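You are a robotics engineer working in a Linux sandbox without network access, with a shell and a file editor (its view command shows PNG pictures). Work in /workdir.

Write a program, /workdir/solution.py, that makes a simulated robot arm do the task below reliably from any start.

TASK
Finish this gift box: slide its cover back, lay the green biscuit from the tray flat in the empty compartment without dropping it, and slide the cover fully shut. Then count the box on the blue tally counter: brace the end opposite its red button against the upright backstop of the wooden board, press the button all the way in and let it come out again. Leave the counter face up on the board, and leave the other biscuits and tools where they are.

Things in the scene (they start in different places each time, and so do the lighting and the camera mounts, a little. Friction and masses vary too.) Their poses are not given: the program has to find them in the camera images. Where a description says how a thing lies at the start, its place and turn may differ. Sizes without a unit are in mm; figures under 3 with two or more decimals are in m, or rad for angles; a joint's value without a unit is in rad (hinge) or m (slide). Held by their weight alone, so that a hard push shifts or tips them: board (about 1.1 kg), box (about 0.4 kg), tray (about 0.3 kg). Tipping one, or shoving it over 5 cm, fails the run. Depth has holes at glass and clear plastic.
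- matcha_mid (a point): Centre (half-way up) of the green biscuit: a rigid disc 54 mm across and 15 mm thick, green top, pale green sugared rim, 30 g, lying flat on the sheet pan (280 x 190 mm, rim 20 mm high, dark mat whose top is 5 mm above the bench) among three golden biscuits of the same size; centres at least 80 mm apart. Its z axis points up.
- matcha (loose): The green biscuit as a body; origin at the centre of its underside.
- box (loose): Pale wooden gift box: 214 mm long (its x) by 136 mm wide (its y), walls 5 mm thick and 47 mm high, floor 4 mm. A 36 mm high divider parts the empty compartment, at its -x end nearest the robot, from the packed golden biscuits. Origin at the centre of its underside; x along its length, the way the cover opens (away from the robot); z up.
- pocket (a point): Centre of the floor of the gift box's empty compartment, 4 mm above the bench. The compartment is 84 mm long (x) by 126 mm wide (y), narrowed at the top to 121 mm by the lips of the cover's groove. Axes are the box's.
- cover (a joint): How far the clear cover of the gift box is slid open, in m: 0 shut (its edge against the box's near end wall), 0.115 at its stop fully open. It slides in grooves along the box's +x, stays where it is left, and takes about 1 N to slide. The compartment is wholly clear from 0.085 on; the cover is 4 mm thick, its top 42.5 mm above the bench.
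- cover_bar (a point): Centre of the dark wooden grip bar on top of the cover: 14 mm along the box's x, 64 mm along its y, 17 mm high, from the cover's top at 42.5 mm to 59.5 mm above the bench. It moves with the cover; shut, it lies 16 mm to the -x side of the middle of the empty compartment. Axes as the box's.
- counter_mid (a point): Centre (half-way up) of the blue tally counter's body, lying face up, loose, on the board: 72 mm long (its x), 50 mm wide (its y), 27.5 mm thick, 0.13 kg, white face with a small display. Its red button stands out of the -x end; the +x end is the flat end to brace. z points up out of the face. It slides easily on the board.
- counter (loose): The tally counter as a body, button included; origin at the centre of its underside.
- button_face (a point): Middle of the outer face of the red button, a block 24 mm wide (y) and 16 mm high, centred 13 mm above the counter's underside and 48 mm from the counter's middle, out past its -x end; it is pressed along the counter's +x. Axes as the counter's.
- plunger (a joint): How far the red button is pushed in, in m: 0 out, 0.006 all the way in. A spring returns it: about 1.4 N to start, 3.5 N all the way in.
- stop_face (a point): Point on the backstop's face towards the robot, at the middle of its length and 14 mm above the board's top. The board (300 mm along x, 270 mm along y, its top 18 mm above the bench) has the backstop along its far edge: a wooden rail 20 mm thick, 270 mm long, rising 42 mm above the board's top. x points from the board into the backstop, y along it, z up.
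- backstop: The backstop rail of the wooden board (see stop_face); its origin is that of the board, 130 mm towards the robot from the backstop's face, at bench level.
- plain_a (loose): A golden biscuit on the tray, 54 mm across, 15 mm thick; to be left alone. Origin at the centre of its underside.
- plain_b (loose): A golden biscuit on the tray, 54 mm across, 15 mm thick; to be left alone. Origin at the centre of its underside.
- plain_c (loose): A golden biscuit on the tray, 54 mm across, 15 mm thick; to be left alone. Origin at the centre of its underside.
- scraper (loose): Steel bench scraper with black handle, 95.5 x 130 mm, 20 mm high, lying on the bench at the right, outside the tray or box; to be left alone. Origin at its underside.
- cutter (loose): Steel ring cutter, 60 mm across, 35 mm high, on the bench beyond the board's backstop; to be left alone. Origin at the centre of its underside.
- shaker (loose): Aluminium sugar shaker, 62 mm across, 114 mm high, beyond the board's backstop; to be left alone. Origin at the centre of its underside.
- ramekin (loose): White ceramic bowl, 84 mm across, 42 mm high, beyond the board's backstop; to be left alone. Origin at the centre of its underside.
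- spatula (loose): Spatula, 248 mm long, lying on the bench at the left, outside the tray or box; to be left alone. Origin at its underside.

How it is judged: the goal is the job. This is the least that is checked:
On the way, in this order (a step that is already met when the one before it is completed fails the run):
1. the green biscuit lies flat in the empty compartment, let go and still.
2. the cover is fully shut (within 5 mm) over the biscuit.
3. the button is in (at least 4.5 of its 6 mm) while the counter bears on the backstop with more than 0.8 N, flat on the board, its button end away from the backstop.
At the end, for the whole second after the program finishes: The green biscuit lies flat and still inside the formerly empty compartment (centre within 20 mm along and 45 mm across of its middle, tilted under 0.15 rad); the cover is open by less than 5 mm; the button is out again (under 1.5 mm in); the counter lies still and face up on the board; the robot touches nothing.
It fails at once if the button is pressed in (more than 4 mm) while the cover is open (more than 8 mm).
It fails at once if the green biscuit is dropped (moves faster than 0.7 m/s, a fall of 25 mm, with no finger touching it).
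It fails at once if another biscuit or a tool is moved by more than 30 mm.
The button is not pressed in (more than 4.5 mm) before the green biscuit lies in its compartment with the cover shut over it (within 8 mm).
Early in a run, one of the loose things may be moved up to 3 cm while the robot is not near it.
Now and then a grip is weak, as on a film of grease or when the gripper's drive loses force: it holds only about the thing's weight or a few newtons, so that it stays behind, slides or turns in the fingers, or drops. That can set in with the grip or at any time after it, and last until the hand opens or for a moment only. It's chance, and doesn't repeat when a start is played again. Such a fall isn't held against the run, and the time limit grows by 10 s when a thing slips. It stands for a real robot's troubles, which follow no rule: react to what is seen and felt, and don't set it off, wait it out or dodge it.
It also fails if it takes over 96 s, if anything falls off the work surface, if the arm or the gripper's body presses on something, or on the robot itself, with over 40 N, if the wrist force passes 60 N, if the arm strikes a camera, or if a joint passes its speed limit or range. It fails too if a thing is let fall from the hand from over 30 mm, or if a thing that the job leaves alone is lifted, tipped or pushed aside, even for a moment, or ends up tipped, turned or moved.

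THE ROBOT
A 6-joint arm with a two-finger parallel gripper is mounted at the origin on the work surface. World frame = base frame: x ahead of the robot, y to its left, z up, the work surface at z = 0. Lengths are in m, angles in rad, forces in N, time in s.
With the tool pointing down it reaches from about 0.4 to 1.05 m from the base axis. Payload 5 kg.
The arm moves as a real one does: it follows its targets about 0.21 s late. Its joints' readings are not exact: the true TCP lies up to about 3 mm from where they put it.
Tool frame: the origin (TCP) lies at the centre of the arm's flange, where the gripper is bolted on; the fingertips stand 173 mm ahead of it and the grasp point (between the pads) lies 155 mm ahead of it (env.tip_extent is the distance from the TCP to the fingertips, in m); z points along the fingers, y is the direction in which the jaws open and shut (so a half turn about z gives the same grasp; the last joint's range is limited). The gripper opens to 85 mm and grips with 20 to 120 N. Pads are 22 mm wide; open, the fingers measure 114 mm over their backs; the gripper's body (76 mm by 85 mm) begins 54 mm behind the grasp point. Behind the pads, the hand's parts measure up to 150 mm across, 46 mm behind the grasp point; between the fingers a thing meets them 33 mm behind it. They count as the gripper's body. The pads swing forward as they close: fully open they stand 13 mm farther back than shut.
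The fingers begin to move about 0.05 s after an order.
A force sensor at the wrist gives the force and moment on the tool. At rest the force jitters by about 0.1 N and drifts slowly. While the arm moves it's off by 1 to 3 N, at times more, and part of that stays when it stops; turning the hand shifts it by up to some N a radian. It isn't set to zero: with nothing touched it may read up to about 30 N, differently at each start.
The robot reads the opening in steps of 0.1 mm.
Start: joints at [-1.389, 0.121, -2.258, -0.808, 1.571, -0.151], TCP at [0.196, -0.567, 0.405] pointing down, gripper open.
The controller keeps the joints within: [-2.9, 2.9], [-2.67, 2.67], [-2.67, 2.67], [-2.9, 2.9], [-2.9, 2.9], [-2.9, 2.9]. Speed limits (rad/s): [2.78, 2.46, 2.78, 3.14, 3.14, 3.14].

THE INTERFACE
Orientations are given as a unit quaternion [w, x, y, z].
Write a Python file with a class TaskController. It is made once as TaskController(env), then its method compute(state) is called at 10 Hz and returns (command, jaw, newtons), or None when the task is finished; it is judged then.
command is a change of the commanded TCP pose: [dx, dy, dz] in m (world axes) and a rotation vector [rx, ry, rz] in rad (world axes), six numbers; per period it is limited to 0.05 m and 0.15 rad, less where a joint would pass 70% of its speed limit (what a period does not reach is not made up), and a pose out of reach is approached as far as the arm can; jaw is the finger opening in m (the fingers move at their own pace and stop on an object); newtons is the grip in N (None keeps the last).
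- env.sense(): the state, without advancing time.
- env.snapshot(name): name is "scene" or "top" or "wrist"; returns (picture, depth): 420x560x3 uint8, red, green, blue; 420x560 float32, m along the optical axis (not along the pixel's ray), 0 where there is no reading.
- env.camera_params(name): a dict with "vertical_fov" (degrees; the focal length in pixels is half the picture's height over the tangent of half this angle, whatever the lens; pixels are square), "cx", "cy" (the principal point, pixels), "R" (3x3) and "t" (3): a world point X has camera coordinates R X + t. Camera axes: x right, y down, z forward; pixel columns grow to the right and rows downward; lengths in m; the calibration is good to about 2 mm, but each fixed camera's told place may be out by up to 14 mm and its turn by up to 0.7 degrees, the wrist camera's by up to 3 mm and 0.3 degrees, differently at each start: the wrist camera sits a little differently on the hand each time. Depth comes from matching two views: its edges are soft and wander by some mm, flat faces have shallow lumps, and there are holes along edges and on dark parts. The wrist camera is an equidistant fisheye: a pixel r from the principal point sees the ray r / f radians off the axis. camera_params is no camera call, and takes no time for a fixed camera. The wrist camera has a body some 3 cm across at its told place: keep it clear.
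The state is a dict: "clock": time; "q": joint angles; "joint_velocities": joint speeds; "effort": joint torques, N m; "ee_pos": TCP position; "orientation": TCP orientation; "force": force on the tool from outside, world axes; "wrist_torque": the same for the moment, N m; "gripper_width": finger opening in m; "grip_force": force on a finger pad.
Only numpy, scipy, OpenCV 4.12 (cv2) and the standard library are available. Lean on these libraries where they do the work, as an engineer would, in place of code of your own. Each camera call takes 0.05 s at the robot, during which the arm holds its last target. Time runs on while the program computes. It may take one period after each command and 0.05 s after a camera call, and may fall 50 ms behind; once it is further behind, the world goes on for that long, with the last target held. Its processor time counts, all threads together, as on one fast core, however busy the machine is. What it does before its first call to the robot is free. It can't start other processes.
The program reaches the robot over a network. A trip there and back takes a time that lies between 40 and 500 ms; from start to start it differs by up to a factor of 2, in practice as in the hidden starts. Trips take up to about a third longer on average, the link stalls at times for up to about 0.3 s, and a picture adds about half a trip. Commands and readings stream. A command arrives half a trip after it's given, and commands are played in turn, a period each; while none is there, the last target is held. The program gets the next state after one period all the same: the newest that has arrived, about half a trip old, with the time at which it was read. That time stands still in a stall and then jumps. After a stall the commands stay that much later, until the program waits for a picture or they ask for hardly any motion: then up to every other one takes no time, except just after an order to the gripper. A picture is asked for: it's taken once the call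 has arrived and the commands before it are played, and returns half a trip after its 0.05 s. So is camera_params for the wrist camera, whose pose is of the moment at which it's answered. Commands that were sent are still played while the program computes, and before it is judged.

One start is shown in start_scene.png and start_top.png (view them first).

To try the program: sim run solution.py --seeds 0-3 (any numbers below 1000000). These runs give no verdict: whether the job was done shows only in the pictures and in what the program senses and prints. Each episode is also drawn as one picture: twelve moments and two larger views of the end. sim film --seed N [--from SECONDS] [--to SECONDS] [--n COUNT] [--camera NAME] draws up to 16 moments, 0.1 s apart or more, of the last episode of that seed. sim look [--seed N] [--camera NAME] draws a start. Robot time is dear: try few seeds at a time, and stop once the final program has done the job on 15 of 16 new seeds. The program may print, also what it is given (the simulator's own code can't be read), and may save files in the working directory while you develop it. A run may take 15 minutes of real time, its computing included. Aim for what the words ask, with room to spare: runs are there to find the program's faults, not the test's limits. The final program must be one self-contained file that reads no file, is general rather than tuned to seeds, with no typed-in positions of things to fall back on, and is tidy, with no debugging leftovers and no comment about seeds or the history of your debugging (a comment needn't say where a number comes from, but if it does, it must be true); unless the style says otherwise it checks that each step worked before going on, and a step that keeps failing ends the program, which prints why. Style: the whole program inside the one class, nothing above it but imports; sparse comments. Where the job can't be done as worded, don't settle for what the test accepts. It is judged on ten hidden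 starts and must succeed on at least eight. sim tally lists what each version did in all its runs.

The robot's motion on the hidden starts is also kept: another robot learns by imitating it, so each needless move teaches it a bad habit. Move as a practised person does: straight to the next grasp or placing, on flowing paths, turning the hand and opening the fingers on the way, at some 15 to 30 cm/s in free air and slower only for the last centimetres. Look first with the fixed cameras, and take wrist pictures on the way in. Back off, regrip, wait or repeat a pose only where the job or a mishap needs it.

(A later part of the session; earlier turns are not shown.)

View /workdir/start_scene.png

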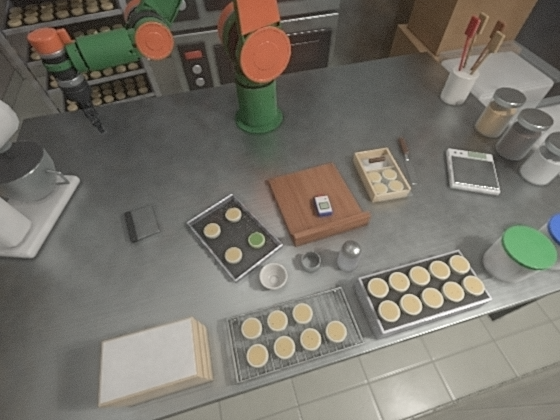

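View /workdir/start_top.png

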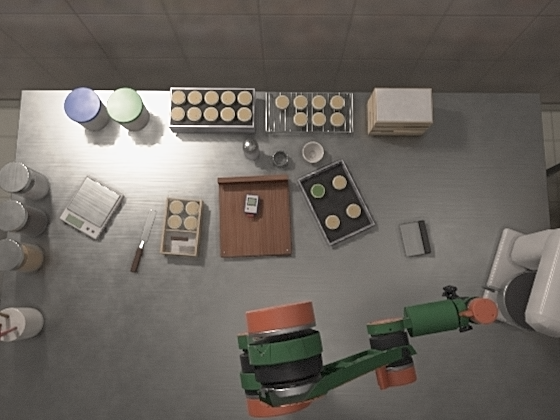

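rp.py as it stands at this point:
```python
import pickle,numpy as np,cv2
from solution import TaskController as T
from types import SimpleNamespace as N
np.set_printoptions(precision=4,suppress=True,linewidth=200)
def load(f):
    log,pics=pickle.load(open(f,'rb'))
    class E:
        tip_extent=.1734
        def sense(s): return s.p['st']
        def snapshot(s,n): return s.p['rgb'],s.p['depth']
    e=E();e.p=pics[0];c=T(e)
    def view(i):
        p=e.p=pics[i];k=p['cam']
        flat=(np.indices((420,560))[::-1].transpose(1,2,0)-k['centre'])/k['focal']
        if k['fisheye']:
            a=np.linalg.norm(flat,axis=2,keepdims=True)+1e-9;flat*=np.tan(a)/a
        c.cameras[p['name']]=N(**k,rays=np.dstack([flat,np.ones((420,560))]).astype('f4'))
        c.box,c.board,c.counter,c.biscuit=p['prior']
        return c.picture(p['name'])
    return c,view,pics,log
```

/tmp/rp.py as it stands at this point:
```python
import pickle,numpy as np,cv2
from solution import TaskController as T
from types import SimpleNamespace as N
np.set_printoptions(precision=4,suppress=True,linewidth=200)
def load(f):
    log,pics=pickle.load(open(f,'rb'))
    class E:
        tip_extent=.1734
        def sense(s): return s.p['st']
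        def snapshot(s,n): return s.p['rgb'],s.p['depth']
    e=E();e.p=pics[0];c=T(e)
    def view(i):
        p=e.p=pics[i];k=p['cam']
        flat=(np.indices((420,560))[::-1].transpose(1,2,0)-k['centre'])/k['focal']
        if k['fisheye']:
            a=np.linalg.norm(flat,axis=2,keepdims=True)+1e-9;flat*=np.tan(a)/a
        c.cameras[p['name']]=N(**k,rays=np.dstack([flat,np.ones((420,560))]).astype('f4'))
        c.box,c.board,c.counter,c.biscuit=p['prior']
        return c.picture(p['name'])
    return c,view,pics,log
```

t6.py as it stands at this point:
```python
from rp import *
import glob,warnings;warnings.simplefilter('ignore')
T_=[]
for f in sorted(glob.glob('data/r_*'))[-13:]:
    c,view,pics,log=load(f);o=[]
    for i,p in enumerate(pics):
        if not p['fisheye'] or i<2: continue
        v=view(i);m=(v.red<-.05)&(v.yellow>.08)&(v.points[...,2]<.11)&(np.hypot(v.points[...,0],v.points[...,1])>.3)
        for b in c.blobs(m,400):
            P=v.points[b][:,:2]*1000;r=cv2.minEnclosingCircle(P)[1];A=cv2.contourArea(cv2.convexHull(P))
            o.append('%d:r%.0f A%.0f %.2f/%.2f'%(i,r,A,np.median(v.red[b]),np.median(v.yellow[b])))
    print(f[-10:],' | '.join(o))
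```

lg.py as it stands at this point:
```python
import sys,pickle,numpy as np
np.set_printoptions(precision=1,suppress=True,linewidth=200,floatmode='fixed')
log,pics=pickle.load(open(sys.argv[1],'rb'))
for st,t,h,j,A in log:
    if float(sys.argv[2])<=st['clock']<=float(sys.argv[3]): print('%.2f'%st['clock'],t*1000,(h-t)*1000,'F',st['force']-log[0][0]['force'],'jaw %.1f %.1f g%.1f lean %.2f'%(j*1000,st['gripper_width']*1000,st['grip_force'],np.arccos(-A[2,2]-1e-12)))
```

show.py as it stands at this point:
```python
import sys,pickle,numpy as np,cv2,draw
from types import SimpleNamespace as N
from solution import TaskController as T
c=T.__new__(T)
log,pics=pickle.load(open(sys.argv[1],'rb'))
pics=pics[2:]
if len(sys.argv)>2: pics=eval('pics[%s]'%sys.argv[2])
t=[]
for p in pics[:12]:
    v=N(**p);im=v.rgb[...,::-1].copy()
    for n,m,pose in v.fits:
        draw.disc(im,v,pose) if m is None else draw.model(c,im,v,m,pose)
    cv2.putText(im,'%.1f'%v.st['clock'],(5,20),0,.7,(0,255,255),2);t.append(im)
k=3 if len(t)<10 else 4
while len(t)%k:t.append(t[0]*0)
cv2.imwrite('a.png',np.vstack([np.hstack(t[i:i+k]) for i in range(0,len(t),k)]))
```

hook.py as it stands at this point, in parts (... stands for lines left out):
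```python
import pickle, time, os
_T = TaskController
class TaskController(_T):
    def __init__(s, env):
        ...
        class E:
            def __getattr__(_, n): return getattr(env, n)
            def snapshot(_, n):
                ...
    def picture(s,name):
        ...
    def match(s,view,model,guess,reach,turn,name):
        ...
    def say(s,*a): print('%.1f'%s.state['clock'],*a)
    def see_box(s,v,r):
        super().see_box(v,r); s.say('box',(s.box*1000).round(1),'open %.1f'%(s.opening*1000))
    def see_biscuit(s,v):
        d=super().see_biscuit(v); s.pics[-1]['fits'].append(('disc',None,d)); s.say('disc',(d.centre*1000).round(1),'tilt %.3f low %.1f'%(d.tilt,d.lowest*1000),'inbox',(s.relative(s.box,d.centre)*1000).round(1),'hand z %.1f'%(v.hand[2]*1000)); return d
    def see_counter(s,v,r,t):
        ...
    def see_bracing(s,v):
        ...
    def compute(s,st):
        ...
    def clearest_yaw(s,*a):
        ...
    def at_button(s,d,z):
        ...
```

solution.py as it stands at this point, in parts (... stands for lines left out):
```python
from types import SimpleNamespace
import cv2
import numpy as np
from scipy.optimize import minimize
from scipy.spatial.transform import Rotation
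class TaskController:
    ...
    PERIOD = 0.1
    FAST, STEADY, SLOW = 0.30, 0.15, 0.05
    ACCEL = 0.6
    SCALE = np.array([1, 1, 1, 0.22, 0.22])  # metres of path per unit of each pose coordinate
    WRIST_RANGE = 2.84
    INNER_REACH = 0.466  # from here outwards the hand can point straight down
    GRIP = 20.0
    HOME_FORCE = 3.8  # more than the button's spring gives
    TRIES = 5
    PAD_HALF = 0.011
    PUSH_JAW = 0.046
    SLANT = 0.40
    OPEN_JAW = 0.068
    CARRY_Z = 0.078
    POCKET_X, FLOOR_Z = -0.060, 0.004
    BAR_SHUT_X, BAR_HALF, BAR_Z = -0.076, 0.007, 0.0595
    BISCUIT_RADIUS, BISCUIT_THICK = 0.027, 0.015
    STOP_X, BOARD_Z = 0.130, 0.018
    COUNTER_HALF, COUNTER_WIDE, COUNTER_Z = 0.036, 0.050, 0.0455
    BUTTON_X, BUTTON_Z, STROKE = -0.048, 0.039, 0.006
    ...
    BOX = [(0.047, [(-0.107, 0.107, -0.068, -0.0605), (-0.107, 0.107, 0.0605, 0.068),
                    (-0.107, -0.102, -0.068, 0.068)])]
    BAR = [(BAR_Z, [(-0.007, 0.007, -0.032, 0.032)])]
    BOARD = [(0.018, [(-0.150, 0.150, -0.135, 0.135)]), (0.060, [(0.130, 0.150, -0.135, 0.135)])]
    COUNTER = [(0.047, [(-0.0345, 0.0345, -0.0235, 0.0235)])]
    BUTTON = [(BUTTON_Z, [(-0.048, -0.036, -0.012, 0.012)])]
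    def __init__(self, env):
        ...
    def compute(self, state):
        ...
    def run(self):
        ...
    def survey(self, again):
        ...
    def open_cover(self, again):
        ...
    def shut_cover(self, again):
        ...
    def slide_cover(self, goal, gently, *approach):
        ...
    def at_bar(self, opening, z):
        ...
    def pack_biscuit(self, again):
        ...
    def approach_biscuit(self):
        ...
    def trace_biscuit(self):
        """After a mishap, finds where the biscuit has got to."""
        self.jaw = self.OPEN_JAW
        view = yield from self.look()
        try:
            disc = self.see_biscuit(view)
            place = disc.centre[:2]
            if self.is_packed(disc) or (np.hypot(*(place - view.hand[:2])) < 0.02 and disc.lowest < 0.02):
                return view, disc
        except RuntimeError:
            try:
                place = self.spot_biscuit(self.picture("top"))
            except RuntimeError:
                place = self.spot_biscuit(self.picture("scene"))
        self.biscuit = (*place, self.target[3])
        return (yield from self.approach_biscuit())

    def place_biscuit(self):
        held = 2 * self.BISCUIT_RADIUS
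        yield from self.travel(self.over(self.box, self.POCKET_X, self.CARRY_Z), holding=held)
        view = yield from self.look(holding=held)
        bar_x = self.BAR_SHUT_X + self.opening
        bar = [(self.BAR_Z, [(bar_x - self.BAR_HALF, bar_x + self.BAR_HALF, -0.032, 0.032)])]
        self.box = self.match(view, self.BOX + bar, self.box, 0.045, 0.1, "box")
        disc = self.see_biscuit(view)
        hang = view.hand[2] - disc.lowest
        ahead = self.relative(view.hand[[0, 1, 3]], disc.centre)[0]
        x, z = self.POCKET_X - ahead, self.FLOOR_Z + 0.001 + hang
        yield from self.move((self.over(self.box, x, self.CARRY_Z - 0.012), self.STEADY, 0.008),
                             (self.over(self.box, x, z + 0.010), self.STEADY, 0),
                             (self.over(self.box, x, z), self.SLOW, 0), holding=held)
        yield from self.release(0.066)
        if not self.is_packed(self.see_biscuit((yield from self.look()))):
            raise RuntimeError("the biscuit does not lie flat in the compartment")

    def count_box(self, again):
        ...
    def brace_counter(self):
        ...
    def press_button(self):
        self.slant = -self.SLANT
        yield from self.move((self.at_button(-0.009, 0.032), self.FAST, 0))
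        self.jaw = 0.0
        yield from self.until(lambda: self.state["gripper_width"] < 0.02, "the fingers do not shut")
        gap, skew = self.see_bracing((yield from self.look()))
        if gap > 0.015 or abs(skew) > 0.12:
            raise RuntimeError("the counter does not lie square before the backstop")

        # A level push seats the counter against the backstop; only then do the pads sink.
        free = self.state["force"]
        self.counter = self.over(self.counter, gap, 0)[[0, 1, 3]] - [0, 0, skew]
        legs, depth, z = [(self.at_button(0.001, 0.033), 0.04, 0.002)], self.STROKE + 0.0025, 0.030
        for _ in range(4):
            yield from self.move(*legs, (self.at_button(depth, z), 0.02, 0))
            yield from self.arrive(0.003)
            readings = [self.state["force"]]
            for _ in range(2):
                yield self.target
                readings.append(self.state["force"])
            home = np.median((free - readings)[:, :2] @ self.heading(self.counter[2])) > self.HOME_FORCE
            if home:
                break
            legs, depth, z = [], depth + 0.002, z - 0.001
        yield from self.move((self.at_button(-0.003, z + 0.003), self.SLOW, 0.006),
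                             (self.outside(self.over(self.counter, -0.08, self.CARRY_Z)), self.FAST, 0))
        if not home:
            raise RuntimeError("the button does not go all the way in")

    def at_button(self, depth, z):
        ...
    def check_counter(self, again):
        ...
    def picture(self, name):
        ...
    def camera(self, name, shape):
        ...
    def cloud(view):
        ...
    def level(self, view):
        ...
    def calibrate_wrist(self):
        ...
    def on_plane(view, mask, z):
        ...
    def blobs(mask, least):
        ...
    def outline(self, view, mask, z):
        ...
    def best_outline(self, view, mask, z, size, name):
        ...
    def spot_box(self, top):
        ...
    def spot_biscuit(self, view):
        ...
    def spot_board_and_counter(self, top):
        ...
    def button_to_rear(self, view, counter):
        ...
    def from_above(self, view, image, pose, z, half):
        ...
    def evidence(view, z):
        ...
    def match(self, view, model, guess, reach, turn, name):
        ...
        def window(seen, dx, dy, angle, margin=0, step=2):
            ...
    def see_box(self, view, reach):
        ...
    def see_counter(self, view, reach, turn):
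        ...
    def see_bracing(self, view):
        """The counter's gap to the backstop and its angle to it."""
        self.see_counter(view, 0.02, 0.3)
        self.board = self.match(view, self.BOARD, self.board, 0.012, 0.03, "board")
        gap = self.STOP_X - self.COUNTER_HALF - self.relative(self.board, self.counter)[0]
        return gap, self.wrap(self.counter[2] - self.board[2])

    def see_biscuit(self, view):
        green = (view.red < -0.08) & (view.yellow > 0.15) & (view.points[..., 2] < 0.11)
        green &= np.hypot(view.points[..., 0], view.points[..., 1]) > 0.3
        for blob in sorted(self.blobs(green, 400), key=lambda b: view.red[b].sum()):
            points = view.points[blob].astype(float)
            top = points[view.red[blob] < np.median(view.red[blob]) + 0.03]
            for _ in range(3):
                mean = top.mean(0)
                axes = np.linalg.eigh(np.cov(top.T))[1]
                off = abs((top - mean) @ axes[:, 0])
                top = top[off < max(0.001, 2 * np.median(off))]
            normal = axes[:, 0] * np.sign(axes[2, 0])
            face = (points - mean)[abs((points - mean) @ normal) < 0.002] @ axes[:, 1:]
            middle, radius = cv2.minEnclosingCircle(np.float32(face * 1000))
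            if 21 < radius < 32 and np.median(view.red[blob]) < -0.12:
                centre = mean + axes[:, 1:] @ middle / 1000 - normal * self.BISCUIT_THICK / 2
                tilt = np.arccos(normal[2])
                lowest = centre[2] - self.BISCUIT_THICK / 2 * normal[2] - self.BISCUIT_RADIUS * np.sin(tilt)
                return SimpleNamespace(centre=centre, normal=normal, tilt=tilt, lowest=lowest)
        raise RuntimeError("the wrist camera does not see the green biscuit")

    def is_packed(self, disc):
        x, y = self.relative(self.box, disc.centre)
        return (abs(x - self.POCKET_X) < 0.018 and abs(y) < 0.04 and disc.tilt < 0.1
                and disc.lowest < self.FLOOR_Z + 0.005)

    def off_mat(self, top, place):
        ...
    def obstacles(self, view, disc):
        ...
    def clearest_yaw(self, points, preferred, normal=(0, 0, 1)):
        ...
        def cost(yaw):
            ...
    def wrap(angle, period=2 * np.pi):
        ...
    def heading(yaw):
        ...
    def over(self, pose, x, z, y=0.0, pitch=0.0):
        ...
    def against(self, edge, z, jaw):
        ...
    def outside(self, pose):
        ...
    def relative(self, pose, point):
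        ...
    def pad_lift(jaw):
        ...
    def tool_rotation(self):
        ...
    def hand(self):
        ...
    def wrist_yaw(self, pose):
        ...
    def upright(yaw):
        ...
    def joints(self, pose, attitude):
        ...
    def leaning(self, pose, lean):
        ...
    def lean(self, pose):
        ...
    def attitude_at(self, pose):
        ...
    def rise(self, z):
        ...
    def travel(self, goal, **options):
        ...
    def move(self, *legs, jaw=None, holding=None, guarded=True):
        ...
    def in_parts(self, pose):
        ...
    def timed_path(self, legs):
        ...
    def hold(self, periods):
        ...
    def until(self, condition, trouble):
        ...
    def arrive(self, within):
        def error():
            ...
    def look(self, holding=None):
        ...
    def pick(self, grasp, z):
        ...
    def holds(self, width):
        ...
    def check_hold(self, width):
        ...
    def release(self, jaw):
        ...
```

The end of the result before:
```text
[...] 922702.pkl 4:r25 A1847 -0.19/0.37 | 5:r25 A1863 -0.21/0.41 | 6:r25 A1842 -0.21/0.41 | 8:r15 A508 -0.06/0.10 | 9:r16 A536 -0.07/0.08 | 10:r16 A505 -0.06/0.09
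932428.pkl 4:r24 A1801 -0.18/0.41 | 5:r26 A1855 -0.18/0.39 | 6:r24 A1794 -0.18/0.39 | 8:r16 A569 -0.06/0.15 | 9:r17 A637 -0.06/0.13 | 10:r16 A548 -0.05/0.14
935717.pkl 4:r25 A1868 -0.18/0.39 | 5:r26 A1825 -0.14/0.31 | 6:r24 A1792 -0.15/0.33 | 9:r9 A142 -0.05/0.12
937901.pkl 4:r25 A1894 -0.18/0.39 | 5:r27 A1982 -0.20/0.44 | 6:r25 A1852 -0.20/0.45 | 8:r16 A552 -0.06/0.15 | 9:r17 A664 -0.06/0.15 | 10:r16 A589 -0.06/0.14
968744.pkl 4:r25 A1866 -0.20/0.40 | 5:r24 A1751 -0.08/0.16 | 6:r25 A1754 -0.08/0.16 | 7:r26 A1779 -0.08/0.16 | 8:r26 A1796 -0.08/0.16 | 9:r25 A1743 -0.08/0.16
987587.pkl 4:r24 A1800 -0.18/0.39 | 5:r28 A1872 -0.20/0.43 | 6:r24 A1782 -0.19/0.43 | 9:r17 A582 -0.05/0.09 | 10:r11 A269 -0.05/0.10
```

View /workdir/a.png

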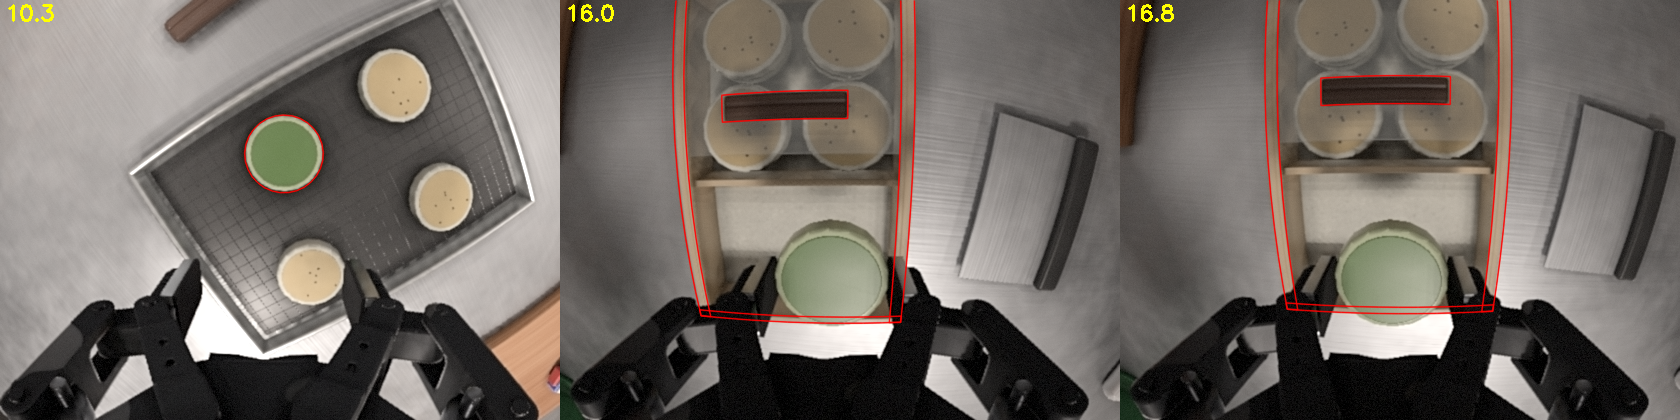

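```bash
cd /workdir; cat > e9.py <<'E'
exec(open('ed.py').read())
between("    def see_biscuit(","    def is_packed",'''    def see_biscuit(self, view, reddest=-0.03):
        """The greenest flat, round face; glare can wash out most of its colour."""
        x, y, z = cv2.split(np.nan_to_num(view.points))
        rough = cv2.morphologyEx(cv2.medianBlur(z, 3), cv2.MORPH_GRADIENT, np.ones((5, 5)))
        flat = (rough < 0.001 + 4 * view.depth / view.focal) & (z > 0.011) & (z < 0.11)
        faces = self.blobs(flat & (view.red < 0.05) & (np.hypot(x, y) > 0.3), 500)
        for red, i in sorted((np.median(view.red[face]), i) for i, face in enumerate(faces)):
            if red > reddest:
                break
            points = top = view.points[faces[i]].astype(float)
            for _ in range(3):
                mean = top.mean(0)
                axes = np.linalg.eigh(np.cov(top.T))[1]
                off = abs((top - mean) @ axes[:, 0])
                top = top[off < max(0.001, 2 * np.median(off))]
            normal = axes[:, 0] * np.sign(axes[2, 0])
            rim = cv2.convexHull(np.float32((points - mean)[abs((points - mean) @ normal) < 0.002] @ axes[:, 1:] * 1000))
            middle, radius = cv2.minEnclosingCircle(rim)
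            if 20 < radius < 31 and cv2.contourArea(rim) > 1000:
                centre = mean + axes[:, 1:] @ middle / 1000 - normal * self.BISCUIT_THICK / 2
                tilt = np.arccos(normal[2])
                lowest = centre[2] - self.BISCUIT_THICK / 2 * normal[2] - self.BISCUIT_RADIUS * np.sin(tilt)
                return SimpleNamespace(centre=centre, normal=normal, tilt=tilt, lowest=lowest)
        raise RuntimeError("the wrist camera does not see the green biscuit")

''')
rep('''        disc = self.see_biscuit(view)
        hang''','''        disc = self.see_biscuit(view, reddest=0.05)
        hang''')
rep("self.see_biscuit((yield from self.look())))","self.see_biscuit((yield from self.look()), reddest=0.05))")
open('solution.py','w').write(s)
E
python3 e9.py; sed -i 's/def see_biscuit(s,v):/def see_biscuit(s,v,**k):/; s/super().see_biscuit(v)/super().see_biscuit(v,**k)/' hook.py; cat > t6.py <<'E'
from rp import *
import glob,time
for f in sorted(glob.glob('data/r_*'))[-13:]:
    c,view,pics,log=load(f);o=[]
    for i,p in enumerate(pics):
        if not p['fisheye'] or i<2: continue
        v=view(i);old=[x[2] for x in p['fits'] if x[0]=='disc']
        try:
            d=c.see_biscuit(v);o.append('%d:%s t%.2f'%(i,((d.centre-(old[0].centre if old else 0))*1000).round(1),d.tilt))
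        except RuntimeError:
            if old:o.append('%d:MISS'%i)
    print(f[-10:],' | '.join(o))
E
python3 t6.py; python3 lg.py data/r_1799223922702.pkl 30.8 32.5;python3 lg.py data/r_1799223932428.pkl 25.3 28.5
```

```text
533287.pkl 4:[ 0.2  0.1 -0. ] t0.00 | 5:[ 0.4  0.2 -0.1] t0.01 | 6:[ 1.4 -0.2 -0.1] t0.01
535149.pkl 4:[ 0.9 -0.3 -0. ] t0.01 | 5:[ 1.5 -0.3 -0.1] t0.01 | 6:[ 1.9 -0.1 -0.1] t0.01
546884.pkl 4:[ 0.9 -0.4 -0. ] t0.01 | 5:[ 0.4 -0.2 -0. ] t0.01 | 6:[ 1.4  0.3 -0.1] t0.01
727642.pkl 4:[ 0.3  0.  -0.1] t0.00 | 5:[ 0.3 -0.3 -0.1] t0.00 | 6:[ 1.6 -0.4 -0.1] t0.01
733801.pkl 4:[ 0.3 -0.3 -0. ] t0.00 | 5:[ 1.1 -0.1 -0.1] t0.01 | 6:[ 1.6 -0.1 -0. ] t0.01
736192.pkl 4:[ 0.3 -0.5 -0. ] t0.00 | 5:[ 0.5 -0.6 -0.1] t0.01 | 6:[ 2.   0.1 -0. ] t0.00
743149.pkl 4:[ 0.3 -0.3 -0. ] t0.00 | 5:[ 0.7  0.1 -0.1] t0.01 | 6:[ 0.3  0.3 -0. ] t0.00 | 7:[ 1.7  0.4 -0.1] t0.01 | 8:[ 2.   0.3 -0.1] t0.01
922702.pkl 4:[ 0.4 -0.  -0. ] t0.01 | 5:[ 1.6 -0.1 -0.1] t0.01 | 6:[ 1.1 -0.7 -0.1] t0.01
932428.pkl 4:[ 0.7  0.2 -0. ] t0.00 | 5:[ 0.9  0.1 -0.1] t0.01 | 6:[ 1.1 -0.2 -0.1] t0.01
935717.pkl 4:[ 1.7 -0.5 -0. ] t0.00 | 5:[ 1.5  0.9 -0.1] t0.01 | 6:[ 2.   0.3 -0.1] t0.00
937901.pkl 4:[-0.1 -0.  -0. ] t0.00 | 5:[ 0.7  0.5 -0.1] t0.01 | 6:[ 1.4 -0.4 -0.1] t0.01
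968744.pkl 4:[ 0.2 -0.2 -0. ] t0.01 | 5:[ 383.4 -380.4   82. ] t0.01 | 6:[ 374.4 -358.2   82.6] t0.01 | 7:[ 374.4 -356.6   83. ] t0.01 | 8:[ 374.3 -355.1   82.5] t0.01 | 9:[ 375.3 -354.8   82.4] t0.01
987587.pkl 4:[ 0.6  0.2 -0. ] t0.00 | 5:[ 0.4  0.1 -0.1] t0.01 | 6:[ 1.4 -0.3 -0.1] t0.01
30.91 [ 567.3  -66.0   36.8  -57.5 -400.0] [-6.5  0.1 -0.0 -0.8 -0.1] F [-0.4  0.3  0.0] jaw 0.0 0.0 g0.0 lean 0.40
31.01 [ 571.3  -66.3   37.1  -56.9 -400.0] [-10.2   0.4  -0.3  -1.3  -0.3] F [-0.6  0.3 -0.1] jaw 0.0 0.0 g0.0 lean 0.40
31.11 [ 575.1  -66.5   36.7  -56.5 -400.0] [-12.6   0.6   0.3  -1.5  -0.4] F [-0.4  0.1 -0.1] jaw 0.0 0.0 g0.0 lean 0.40
31.21 [ 577.5  -66.7   35.6  -56.5 -400.0] [-11.6   0.4   1.8  -1.1   0.1] F [-0.5  0.2 -0.0] jaw 0.0 0.0 g0.0 lean 0.40
31.31 [ 579.3  -66.8   34.8  -56.5 -400.0] [-9.3  0.1  2.8 -0.6  0.4] F [-1.3  0.5  0.3] jaw 0.0 0.0 g0.2 lean 0.40
31.41 [ 580.3  -66.8   34.3  -56.5 -400.0] [-6.7 -0.2  3.0 -0.3  0.4] F [-2.5  0.2  2.9] jaw 0.0 0.0 g1.4 lean 0.40
31.51 [ 580.3  -66.8   34.3  -56.5 -400.0] [-3.8 -0.4  2.3 -0.1  0.5] F [-3.5  0.7  9.4] jaw 0.0 -0.0 g3.3 lean 0.40
31.61 [ 580.3  -66.8   34.3  -56.5 -400.0] [-1.8 -0.6  1.5  0.0  0.3] F [-6.5  0.6 15.0] jaw 0.0 0.0 g5.7 lean 0.40
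31.71 [ 580.3  -66.8   34.3  -56.5 -400.0] [-0.3 -0.7  1.0  0.0  0.6] F [-8.6  1.2 21.7] jaw 0.0 -0.0 g8.0 lean 0.40
31.81 [ 577.8  -66.7   35.0  -56.5 -400.0] [ 3.1 -1.0  0.2  0.0  1.0] F [-9.0  1.3 22.5] jaw 0.0 -0.0 g8.3 lean 0.40
31.91 [ 573.3  -66.4   36.5  -56.5 -398.4] [ 7.8 -1.2 -1.2 -0.0 -0.5] F [-8.9  1.4 21.8] jaw 0.0 -0.0 g8.1 lean 0.40
32.01 [ 570.0  -66.3   38.6  -56.5 -386.5] [ 11.1  -1.4  -3.3  -0.0 -12.4] F [-8.9  1.3 21.9] jaw 0.0 -0.0 g8.1 lean 0.39
32.11 [ 568.7  -66.2   40.8  -56.5 -365.6] [ 11.4  -1.3  -5.4   0.0 -33.6] F [-3.7 -0.7  8.7] jaw 0.0 0.0 g3.1 lean 0.37
32.21 [ 567.1  -66.1   44.8  -56.5 -325.7] [  9.8  -0.8  -8.9  -0.4 -72.1] F [-2.4 -1.0  2.4] jaw 0.0 0.0 g1.4 lean 0.33
32.31 [ 564.6  -65.9   51.2  -56.5 -263.4] [   8.6   -0.4  -13.7    0.5 -125.9] F [-0.5  0.8 -0.3] jaw 0.0 0.0 g0.0 lean 0.26
32.41 [ 561.1  -65.8   59.8  -56.5 -179.2] [   9.8   -0.6  -19.3    0.2 -190.3] F [-0.1 -0.1 -0.1] jaw 0.0 0.0 g0.0 lean 0.18
25.53 [  449.7   -93.8   116.7 -2976.9     0.0] [ 6.7 -2.1  8.7  0.3  0.2] F [ 0.5 -0.0 -0.1] jaw 64.0 68.0 g0.0 lean 0.02
25.63 [  441.6   -92.1   106.4 -2976.9     0.0] [14.8 -3.8 19.2  0.0 -0.5] F [ 0.6  0.0 -0.1] jaw 64.0 64.0 g0.0 lean 0.06
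25.73 [  430.2   -89.6    91.9 -2977.0     0.0] [25.5 -6.1 33.2  0.0 -0.7] F [ 0.2 -0.2  0.5] jaw 64.0 64.0 g0.0 lean 0.10
25.83 [  418.3   -87.1    73.2 -2977.0     0.0] [33.5 -7.6 47.0  0.1 11.9] F [1.0 0.6 0.8] jaw 64.0 64.0 g0.0 lean 0.15
25.93 [  414.6   -86.3    55.6 -2977.0     0.0] [30.3 -6.8 55.5  0.5 39.0] F [ 0.9 -0.7  0.4] jaw 64.0 64.0 g0.0 lean 0.16
26.03 [  414.5   -86.3    42.3 -2977.0     0.0] [21.7 -5.0 57.2  1.5 73.0] F [0.4 1.0 0.7] jaw 64.0 64.0 g0.0 lean 0.15
26.13 [  414.5   -86.3    34.0 -2977.0     0.0] [ 13.0  -3.2  51.6   2.8 105.5] F [ 0.3  0.2 -0.1] jaw 64.0 64.0 g0.0 lean 0.14
26.23 [  414.5   -86.3    29.2 -2977.0     0.0] [  7.7  -2.1  41.2   3.8 123.2] F [0.1 0.2 0.0] jaw 64.0 64.0 g0.0 lean 0.13
26.33 [  414.5   -86.3    24.5 -2977.0     0.0] [  3.5  -0.9  29.1   3.8 132.4] F [ 0.2 -0.7  0.2] jaw 64.0 64.0 g0.0 lean 0.12
26.43 [  414.5   -86.3    21.9 -2977.0     0.0] [ -0.5   0.3  17.8   3.3 137.9] F [-0.2 -0.0 -0.4] jaw 64.0 64.0 g0.0 lean 0.12
26.53 [  414.5   -86.3    21.9 -2977.0     0.0] [ -3.1   1.0   7.3   3.5 137.9] F [ 0.5  0.0 -0.4] jaw 64.0 64.0 g0.0 lean 0.12
26.63 [  414.5   -86.3    21.9 -2977.0     0.0] [ -2.6   0.6   2.9   2.9 129.5] F [ 0.5  0.3 -0.2] jaw 0.0 64.0 g0.0 lean 0.12
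26.73 [  414.5   -86.3    21.9 -2977.0     0.0] [ -2.2   0.5  -0.2   2.6 122.7] F [0.5 0.1 0.0] jaw 0.0 64.0 g0.0 lean 0.12
26.83 [  414.5   -86.3    24.8 -2977.0     0.0] [ -2.3   0.6  -4.6   2.8 119.6] F [ 0.4 -0.7  0.8] jaw 0.0 52.1 g1.2 lean 0.12
26.93 [  414.8   -86.3    32.3 -2972.4     0.2] [ -1.3   0.1 -10.9  -2.1 114.2] F [ 0.2 -0.2 -1.8] jaw 0.0 50.0 g21.3 lean 0.13
27.03 [  416.7   -86.1    34.3 -2935.8     1.6] [ -2.2  -0.5 -11.5 -38.9 109.8] F [ 0.3  0.5 -0.4] jaw 0.0 49.4 g27.8 lean 0.13
27.13 [  420.1   -85.9    34.3 -2871.7     4.0] [  -6.6   -0.3  -10.8 -102.4  113.4] F [ 0.2  0.2 -2.0] jaw 0.0 49.4 g28.1 lean 0.11
27.23 [  424.9   -85.6    34.2 -2782.0     7.4] [ -11.3   -0.6   -6.6 -185.8  115.1] F [ 0.2  0.7 -2.7] jaw 0.0 49.4 g28.1 lean 0.09
27.33 [  431.1   -85.2    34.0 -2666.6    11.8] [ -12.3   -2.7    2.1 -276.0   97.0] F [ 0.7 -0.1 -0.8] jaw 0.0 49.4 g28.1 lean 0.05
27.43 [  438.0   -84.8    33.9 -2536.5    16.7] [ -15.0   -3.8    6.5 -357.1   76.6] F [ 0.5  0.4 -1.2] jaw 0.0 49.4 g27.2 lean 0.02
27.53 [  444.9   -84.4    33.7 -2406.3    21.6] [ -18.0   -4.3    7.2 -413.1   52.4] F [ 0.1  0.3 -1.4] jaw 0.0 49.5 g24.9 lean 0.02
27.63 [  451.9   -83.9    33.5 -2276.1    26.6] [ -20.3   -4.1    6.4 -445.4   22.7] F [ 0.1 -0.3 -1.1] jaw 0.0 49.5 g24.8 lean 0.03
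27.73 [  458.8   -83.5    33.4 -2145.9    31.5] [ -24.7   -2.7    2.7 -460.0    1.6] F [-0.4 -0.2 -1.1] jaw 0.0 49.5 g24.8 lean 0.03
27.83 [  465.8   -83.1    33.2 -2015.7    36.4] [ -29.2   -0.8   -2.2 -465.8   -6.1] F [-0.7  0.2 -2.3] jaw 0.0 49.5 g24.8 lean 0.04
27.93 [  472.7   -82.6    33.1 -1885.4    41.4] [ -28.1   -1.2   -1.2 -467.9  -13.6] F [ 0.2  0.3 -2.3] jaw 0.0 49.5 g24.8 lean 0.04
28.03 [  479.7   -82.2    32.9 -1755.2    46.3] [ -25.9   -1.9    1.4 -468.6  -18.1] F [-0.3 -0.2 -1.8] jaw 0.0 49.5 g24.8 lean 0.05
28.13 [  486.6   -81.7    32.7 -1625.0    51.3] [ -24.9   -2.2    2.8 -468.9  -19.3] F [-0.4 -0.8 -1.5] jaw 0.0 49.5 g24.8 lean 0.05
28.23 [  493.5   -81.3    32.6 -1494.8    56.2] [ -24.6   -2.4    3.5 -469.0  -19.3] F [-0.2  0.2 -1.1] jaw 0.0 49.5 g24.8 lean 0.06
28.33 [  500.5   -80.9    32.4 -1364.6    61.1] [ -24.4   -2.4    3.8 -469.1  -18.8] F [ 0.1 -0.4 -2.2] jaw 0.0 49.5 g24.8 lean 0.06
28.43 [  507.4   -80.4    32.3 -1234.4    66.1] [ -24.5   -2.4    3.8 -469.1  -18.4] F [-0.6  0.6 -1.6] jaw 0.0 49.5 g24.8 lean 0.07
```

```bash
cd /workdir; cat > e10.py <<'E'
exec(open('ed.py').read())
rep("self.at_button(-0.009, 0.032)","self.at_button(-0.009, 0.030)")
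rep("self.at_button(0.001, 0.033)","self.at_button(0.002, 0.0325)")
open('solution.py','w').write(s)
E
python3 e10.py; sed -i 's/d==0.001/d==0.002/' hook.py; cat solution.py hook.py > dev.py; sim run dev.py --seeds 0-1; sim run dev.py --seeds 11
cat > drop.py <<'E'

_c=TaskController.compute
def cc(s,st):
    r=_c(s,st)
    if r is not None and s.jaw==0 and abs(st['gripper_width']-.053)<.003 and s.target[2]>.07 and not hasattr(s,'dropped'):
        s.n=getattr(s,'n',0)+1
        frac=(s.box[0]*1e4)%1
        if abs(s.target[1]-(s.biscuit[1]+(s.box[1]-s.biscuit[1])*(.15+.8*frac)))<.02: s.dropped=2; s.say('DROP',s.target)
    if getattr(s,'dropped',0)>0 and r is not None:
        s.dropped-=1; return r[0],.06,r[2]
    return r
TaskController.compute=cc
E
cat solution.py hook.py drop.py > dev2.py; sim run dev2.py --seeds 13-14
```

```text
seed 0: ran (41.17 s, 0.21 s of it while the program computed)
  peaks (forces smoothed over 0.04 s; joint_speed as a share of its limit): {'wrist_N': 15.72, 'joint_speed': 0.44}
  printed:
    0.1 yaw 0.16
    5.2 box [ 429.7  428.6 -105.7] open 17.0
    9.3 box [ 438.6  427.7 -105.7] open 96.0
    13.1 disc [ 561.1 -406.2   13.1] tilt 0.006 low 5.5 inbox [ 209.8 -816.3] hand z 100.6
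    13.1 yaw 0.16
    18.7 disc [378.4 431.7  83.2] tilt 0.010 low 75.5 inbox [-59.5  -3.3] hand z 78.3
    20.2 disc [379.5 434.9  12.1] tilt 0.005 low 4.4 inbox [-58.7  -0.1] hand z 9.5
    25.7 box [ 432.7  427.3 -105.3] open -0.0
    29.6 counter [ 604.8   20.6 3177.6] board [575.7 -57.9 -97.1] inhand [28.4 -3.6] F [ 3.5  4.1 -9.2]
    36.8 counter [ 666.1  -47.  -139.1] board [575.7 -57.9 -97.1] inhand [68.8 -0.1] F [ 1.6  5.2 -8.6]
    36.8   gap 3.6 skew -0.047
    38.3 press [(1.3, -0.3), (2.3, 0.7), (3.2, 6.6), (3.5, 8.5), (3.7, 8.4), (4.1, 9.2), (4.0, 8.6), (4.1, 8.4), (3.9, 8.8)] bearing>=1.7
    39.8 counter [675.8 -46.1 -92.8] board [574.6 -53.8 -92. ] inhand [85.8  2.3] F [ 1.5  5.  -9.2]
    Done.
    /workdir/data/r_1799224123548.pkl
seed 1: ran (34.95 s, 0.35 s of it while the program computed)
  peaks (forces smoothed over 0.04 s; joint_speed as a share of its limit): {'wrist_N': 17.56, 'joint_speed': 0.48}
  printed:
    0.1 yaw -0.42
    2.9 box [ 407.7 -319.9   -9.9] open 19.0
    7.0 box [ 409.7 -319.9  -10. ] open 103.0
    10.6 disc [447.3 419.5  12.8] tilt 0.003 low 5.3 inbox [ 30.2 739.8] hand z 100.5
    10.6 yaw -0.42
    16.0 disc [ 350.9 -318.1   83.8] tilt 0.009 low 76.1 inbox [-81.8  12.2] hand z 78.5
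    17.5 disc [ 372.5 -331.    11.9] tilt 0.008 low 4.2 inbox [-60.   -0.4] hand z 9.7
    23.1 box [ 427.5 -329.1   -9.4] open 1.0
    25.9 counter [ 634.1  130.  -837.5] board [581.1  93.1  86.2] inhand [33.2  9.8] F [ 1.1 -4.9 -2.3]
    30.8 counter [667.2 119.6  88.9] board [581.1  93.1  86.2] inhand [68.  -0.6] F [ 1.5 -4.2 -2.6]
    30.8   gap 6.4 skew -0.023
    32.1 press [(2.1, -0.4), (3.2, 0.6), (3.6, 5.8), (4.6, 8.9), (4.2, 8.3)] bearing>=2.7
    33.6 counter [677.8 119.7 112.1] board [582.2  91.1 112.2] inhand [84.  -0.9] F [ 0.8 -4.2 -2.2]
    Done.
    /workdir/data/r_1799224117340.pkl
seed 0 drawn, picture: /workdir/pics/film_49_0.png
seed 1 drawn, picture: /workdir/pics/film_49_1.png
2 run
seed 11: ran (35.99 s, 0.17 s of it while the program computed)
  peaks (forces smoothed over 0.04 s; joint_speed as a share of its limit): {'wrist_N': 17.13, 'joint_speed': 0.41}
  printed:
    0.1 yaw 0.96
    2.6 box [ 440.7 -375.7   88.6] open 13.0
    6.4 box [ 442.8 -376.5   88.5] open 103.6
    10.1 disc [401.7 434.9  13.3] tilt 0.006 low 5.7 inbox [ 30.7 811.9] hand z 100.5
    10.1 yaw 0.96
    pack_biscuit: it slipped from the fingers
    12.5 disc [401.6 433.6  13.3] tilt 0.014 low 5.5 inbox [ 30.6 810.6] hand z 78.8
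    12.5 yaw 0.96
    17.9 disc [ 385.3 -380.1   82.1] tilt 0.011 low 74.3 inbox [-49.6 -24.5] hand z 78.2
    19.5 disc [ 373.5 -357.7   11.9] tilt 0.010 low 4.2 inbox [-59.4  -1.2] hand z 10.9
    25.0 box [ 430.4 -349.6   87.6] open -0.7
    27.4 counter [ 577.3  -23.5 -780.3] board [580.8  -1.1 -99.9] inhand [33.5  9.2] F [-4.2  2.8 -3.2]
    32.0 counter [666.3 -30.8 -99.6] board [580.8  -1.1 -99.9] inhand [67.9 -0.6] F [-3.5  2.7 -3.1]
    32.0   gap 6.8 skew -0.005
    33.2 press [(2.2, -0.5), (3.0, 1.6), (3.8, 8.5), (6.6, 15.0)] bearing>=2.2
    34.7 counter [679.  -32.  -94.8] board [581.5  -1.7 -94.8] inhand [85.9  0.1] F [-4.3  2.9 -3.6]
    Done.
    /workdir/data/r_1799224189917.pkl
seed 11 drawn, picture: /workdir/pics/film_50_11.png
1 run
seed 13: ran (17.97 s, 0.37 s of it while the program computed)
  peaks (forces smoothed over 0.04 s; joint_speed as a share of its limit): {'wrist_N': 14.51, 'joint_speed': 0.32}
  printed:
    0.1 yaw -0.03
    3.0 box [ 545.9 -352.5  -25.7] open 17.8
    7.0 box [ 547.1 -352.5  -26. ] open 104.0
    10.1 disc [542.5 301.4  12.9] tilt 0.003 low 5.4 inbox [-21.6 653.5] hand z 100.5
    10.1 yaw -0.03
    14.2 DROP [ 0.49101736 -0.30502208  0.078      -0.02602197  0.        ]
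    pack_biscuit: it slipped from the fingers
    pack_biscuit: cannot find the green biscuit
    pack_biscuit: cannot find the green biscuit
    pack_biscuit: cannot find the green biscuit
    pack_biscuit: cannot find the green biscuit
    Stopping: pack_biscuit failed 5 times.
    /workdir/data/r_1799224225149.pkl
seed 14: ran (42.69 s, 0.41 s of it while the program computed)
  peaks (forces smoothed over 0.04 s; joint_speed as a share of its limit): {'wrist_N': 19.18, 'joint_speed': 0.43}
  printed:
    0.1 yaw 0.71
    2.6 box [ 497.9 -421.4   11.3] open 11.0
    6.5 box [ 499.  -421.9    4.7] open 104.0
    10.3 disc [528.3 436.2  12.8] tilt 0.004 low 5.2 inbox [ 33.4 858. ] hand z 100.5
    10.3 yaw 0.71
    14.9 DROP [ 0.44653979 -0.34964045  0.078       0.064156    0.        ]
    pack_biscuit: it slipped from the fingers
    15.8 disc [ 438.2 -314.9    8. ] tilt 0.016 low 0.1 inbox [-60.3 107.3] hand z 78.0
    17.1 disc [ 437.7 -313.7    7.8] tilt 0.003 low 0.2 inbox [-60.8 108.5] hand z 100.6
    17.1 yaw -0.87
    pack_biscuit: it slipped from the fingers
    20.1 disc [ 437.2 -313.4    8.1] tilt 0.015 low 0.2 inbox [-61.3 108.8] hand z 76.5
    20.1 yaw -1.04
    23.6 disc [ 440.2 -421.9   85. ] tilt 0.005 low 77.3 inbox [-79.6   5.2] hand z 80.3
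    25.0 disc [ 460.2 -428.    11.9] tilt 0.005 low 4.3 inbox [-59.7  -1. ] hand z 10.5
    30.5 box [ 514.8 -425.8    4.9] open 0.0
    33.4 counter [ 537.4  -53.6 1983.3] board [581.5 -16.1  76.7] inhand [9.7 3.1] F [ 3.5  2.9 -1.9]
    38.9 counter [670.8 -29.3  76.7] board [581.5 -16.1  76.7] inhand [67.9  0.4] F [ 3.7  2.5 -1.5]
    38.9   gap 5.5 skew 0.007
    39.9 press [(1.5, 0.2), (2.5, 2.7), (3.5, 9.7), (6.9, 17.4)] bearing>=1.3
    41.4 counter [679.3 -28.7  69.9] board [581.3 -17.7  69.9] inhand [82.8  0.2] F [ 3.6  2.8 -2. ]
    Done.
    /workdir/data/r_1799224266340.pkl
seed 13 drawn, picture: /workdir/pics/film_52_13.png
seed 14 drawn, picture: /workdir/pics/film_52_14.png
2 run
```

```bash
cd /workdir; python3 show.py data/r_1799224225149.pkl 3:6; cp a.png b.png;  python3 show.py data/r_1799224266340.pkl 3:9; python3 lg.py data/r_1799224266340.pkl 18 20.2;  python3 lg.py data/r_1799224225149.pkl 14 15.3
```

View /workdir/b.png

View /workdir/a.png

```text
18.04 [ 436.2 -313.7   49.9 -833.9    0.0] [-16.8  -0.2  22.8 352.7  -1.7] F [ 0.7 -0.1 -0.3] jaw 68.0 68.0 g0.0 lean 0.00
18.14 [ 437.6 -313.7   36.4 -864.2    0.0] [-12.9   0.1  29.1 266.1  -2.8] F [ 0.4 -0.1  0.0] jaw 68.0 68.0 g0.0 lean 0.00
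18.24 [ 437.7 -313.7   22.3 -865.5    0.0] [ -8.2   0.4  36.7 164.1  -3.1] F [ 0.2  0.3 -0.6] jaw 68.0 68.0 g0.0 lean 0.00
18.34 [ 437.7 -313.7   13.4 -865.5    0.0] [-4.0  0.0 39.7 84.7 -0.5] F [ 0.1 -0.2 -0.2] jaw 68.0 68.0 g0.0 lean 0.00
18.44 [ 437.7 -313.7    8.4 -865.5    0.0] [-0.8 -0.8 36.1 36.7  3.7] F [ 0.5 -0.4  0.1] jaw 68.0 68.0 g0.0 lean 0.00
18.54 [ 437.7 -313.7    3.6 -865.5    0.0] [-0.2 -0.4 27.8 14.6  1.7] F [ 0.3  0.8 -0.3] jaw 68.0 68.0 g0.0 lean 0.00
18.64 [ 437.7 -313.7    0.9 -865.5    0.0] [-1.3  1.0 17.1  5.3 -4.9] F [-0.3  0.6 -0.4] jaw 68.0 68.0 g0.0 lean 0.00
18.74 [ 437.7 -313.7    0.9 -865.5    0.0] [-2.0  1.6  8.4  1.8 -7.8] F [-0.2  0.3 -0.2] jaw 68.0 68.0 g0.0 lean 0.00
18.84 [ 437.7 -313.7    0.9 -865.5    0.0] [-1.0  0.7  5.0  0.5 -3.8] F [ 0.1  0.2 -0.0] jaw 0.0 68.0 g0.0 lean 0.00
18.94 [ 437.7 -313.7    0.9 -865.5    0.0] [ 0.1 -0.5  3.4  0.1  0.4] F [ 0.2 -0.0 -0.3] jaw 0.0 68.0 g0.0 lean 0.00
19.04 [ 437.7 -313.7    3.6 -865.5    0.0] [ 0.4 -0.8 -0.4 -0.1  1.4] F [ 0.0 -0.1 -0.3] jaw 0.0 54.9 g0.0 lean 0.00
19.14 [ 437.7 -313.7   11.9 -865.5    0.0] [ 0.8 -1.1 -8.5 -0.1  3.3] F [-1.3  0.7  7.0] jaw 0.0 52.9 g19.8 lean 0.00
19.24 [ 437.7 -313.7   25.2 -865.5    0.0] [  0.8  -1.1 -21.8  -0.1   3.3] F [ 0.1  0.3 -0.6] jaw 0.0 52.9 g21.4 lean 0.00
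19.34 [ 437.7 -313.7   39.6 -865.5    0.0] [  0.6  -1.0 -35.5  -0.1   0.8] F [-0.0  0.0 -0.9] jaw 0.0 53.6 g4.6 lean 0.00
19.44 [ 437.7 -313.7   54.0 -865.5    0.0] [  0.0  -0.3 -45.6  -0.1  -3.1] F [ 0.2 -0.1 -0.7] jaw 0.0 53.7 g1.4 lean 0.00
19.54 [ 437.7 -313.8   68.1 -864.2    0.0] [ -0.4   0.2 -49.4  -1.3  -4.1] F [-0.3 -0.0 -0.8] jaw 0.0 46.2 g0.0 lean 0.00
19.64 [ 437.7 -313.8   70.3 -864.2    0.0] [  0.2  -0.4 -37.1  -1.4  -1.0] F [-0.5 -0.3  0.2] jaw 0.0 30.4 g0.0 lean 0.00
19.74 [ 437.7 -313.8   75.8 -864.2    0.0] [  1.0  -1.1 -26.9  -1.3   2.4] F [ 0.1  0.3 -0.4] jaw 0.0 14.4 g0.0 lean 0.00
19.84 [ 437.7 -313.8   78.0 -864.2    0.0] [  1.8  -2.0 -14.4  -1.3   6.9] F [-0.3  0.3  0.2] jaw 0.0 0.4 g0.0 lean 0.00
19.94 [ 437.6 -313.8   76.5 -874.2    0.0] [ 1.4 -1.5  0.0  9.3  5.2] F [ 0.0 -0.0  1.0] jaw 68.0 0.0 g0.0 lean 0.00
20.17 [ 437.6 -313.7   71.9 -904.1    0.0] [ 0.3 -0.4  4.5 39.5 -0.5] F [ 0.1  0.1 -0.0] jaw 68.0 0.0 g0.0 lean 0.00
14.05 [ 493.2 -279.2   78.0  -26.0    0.0] [  6.6 105.3  -1.3  -2.2  -4.4] F [0.2 0.1 0.6] jaw 0.0 52.8 g21.1 lean 0.00
14.15 [ 491.0 -305.0   78.0  -26.0    0.0] [  6.3 102.1  -1.4  -2.2  -4.4] F [ 0.4  0.1 -0.6] jaw 0.0 52.8 g21.1 lean 0.00
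14.25 [ 489.3 -325.1   78.0  -26.0    0.0] [ 5.5 93.0 -1.5 -2.3 -4.3] F [ 0.8 -0.4 -1.2] jaw 0.0 52.8 g21.1 lean 0.00
14.35 [ 488.1 -339.4   78.0  -26.0    0.0] [ 4.3 78.5 -1.4 -2.6 -4.0] F [ 1.3 -0.5 -0.0] jaw 0.0 59.9 g0.0 lean 0.00
14.45 [ 487.4 -348.0   78.0  -26.0    0.0] [ 2.7 60.0 -1.4 -3.3 -3.5] F [ 0.8 -1.0  0.0] jaw 0.0 59.9 g0.0 lean 0.00
14.55 [ 487.1 -350.9   78.0  -26.0    0.0] [ 0.9 39.8 -1.4 -4.0 -3.2] F [ 1.3 -0.4 -0.7] jaw 0.0 48.1 g0.0 lean 0.00
14.65 [ 487.1 -350.9   78.0  -26.0    0.0] [-0.3 22.2 -1.3 -3.8 -2.7] F [ 0.5 -1.1 -0.4] jaw 68.0 33.1 g0.0 lean 0.00
14.75 [ 487.1 -350.9   78.0  -26.0    0.0] [-0.2 10.3 -0.6 -2.5 -1.5] F [ 0.2 -0.6  0.2] jaw 68.0 18.0 g0.0 lean 0.00
14.85 [ 487.1 -350.9   78.0  -26.0    0.0] [ 0.1 -0.4  0.6 -0.0  0.1] F [ 0.4 -0.8  0.1] jaw 68.0 28.8 g0.0 lean 0.00
```

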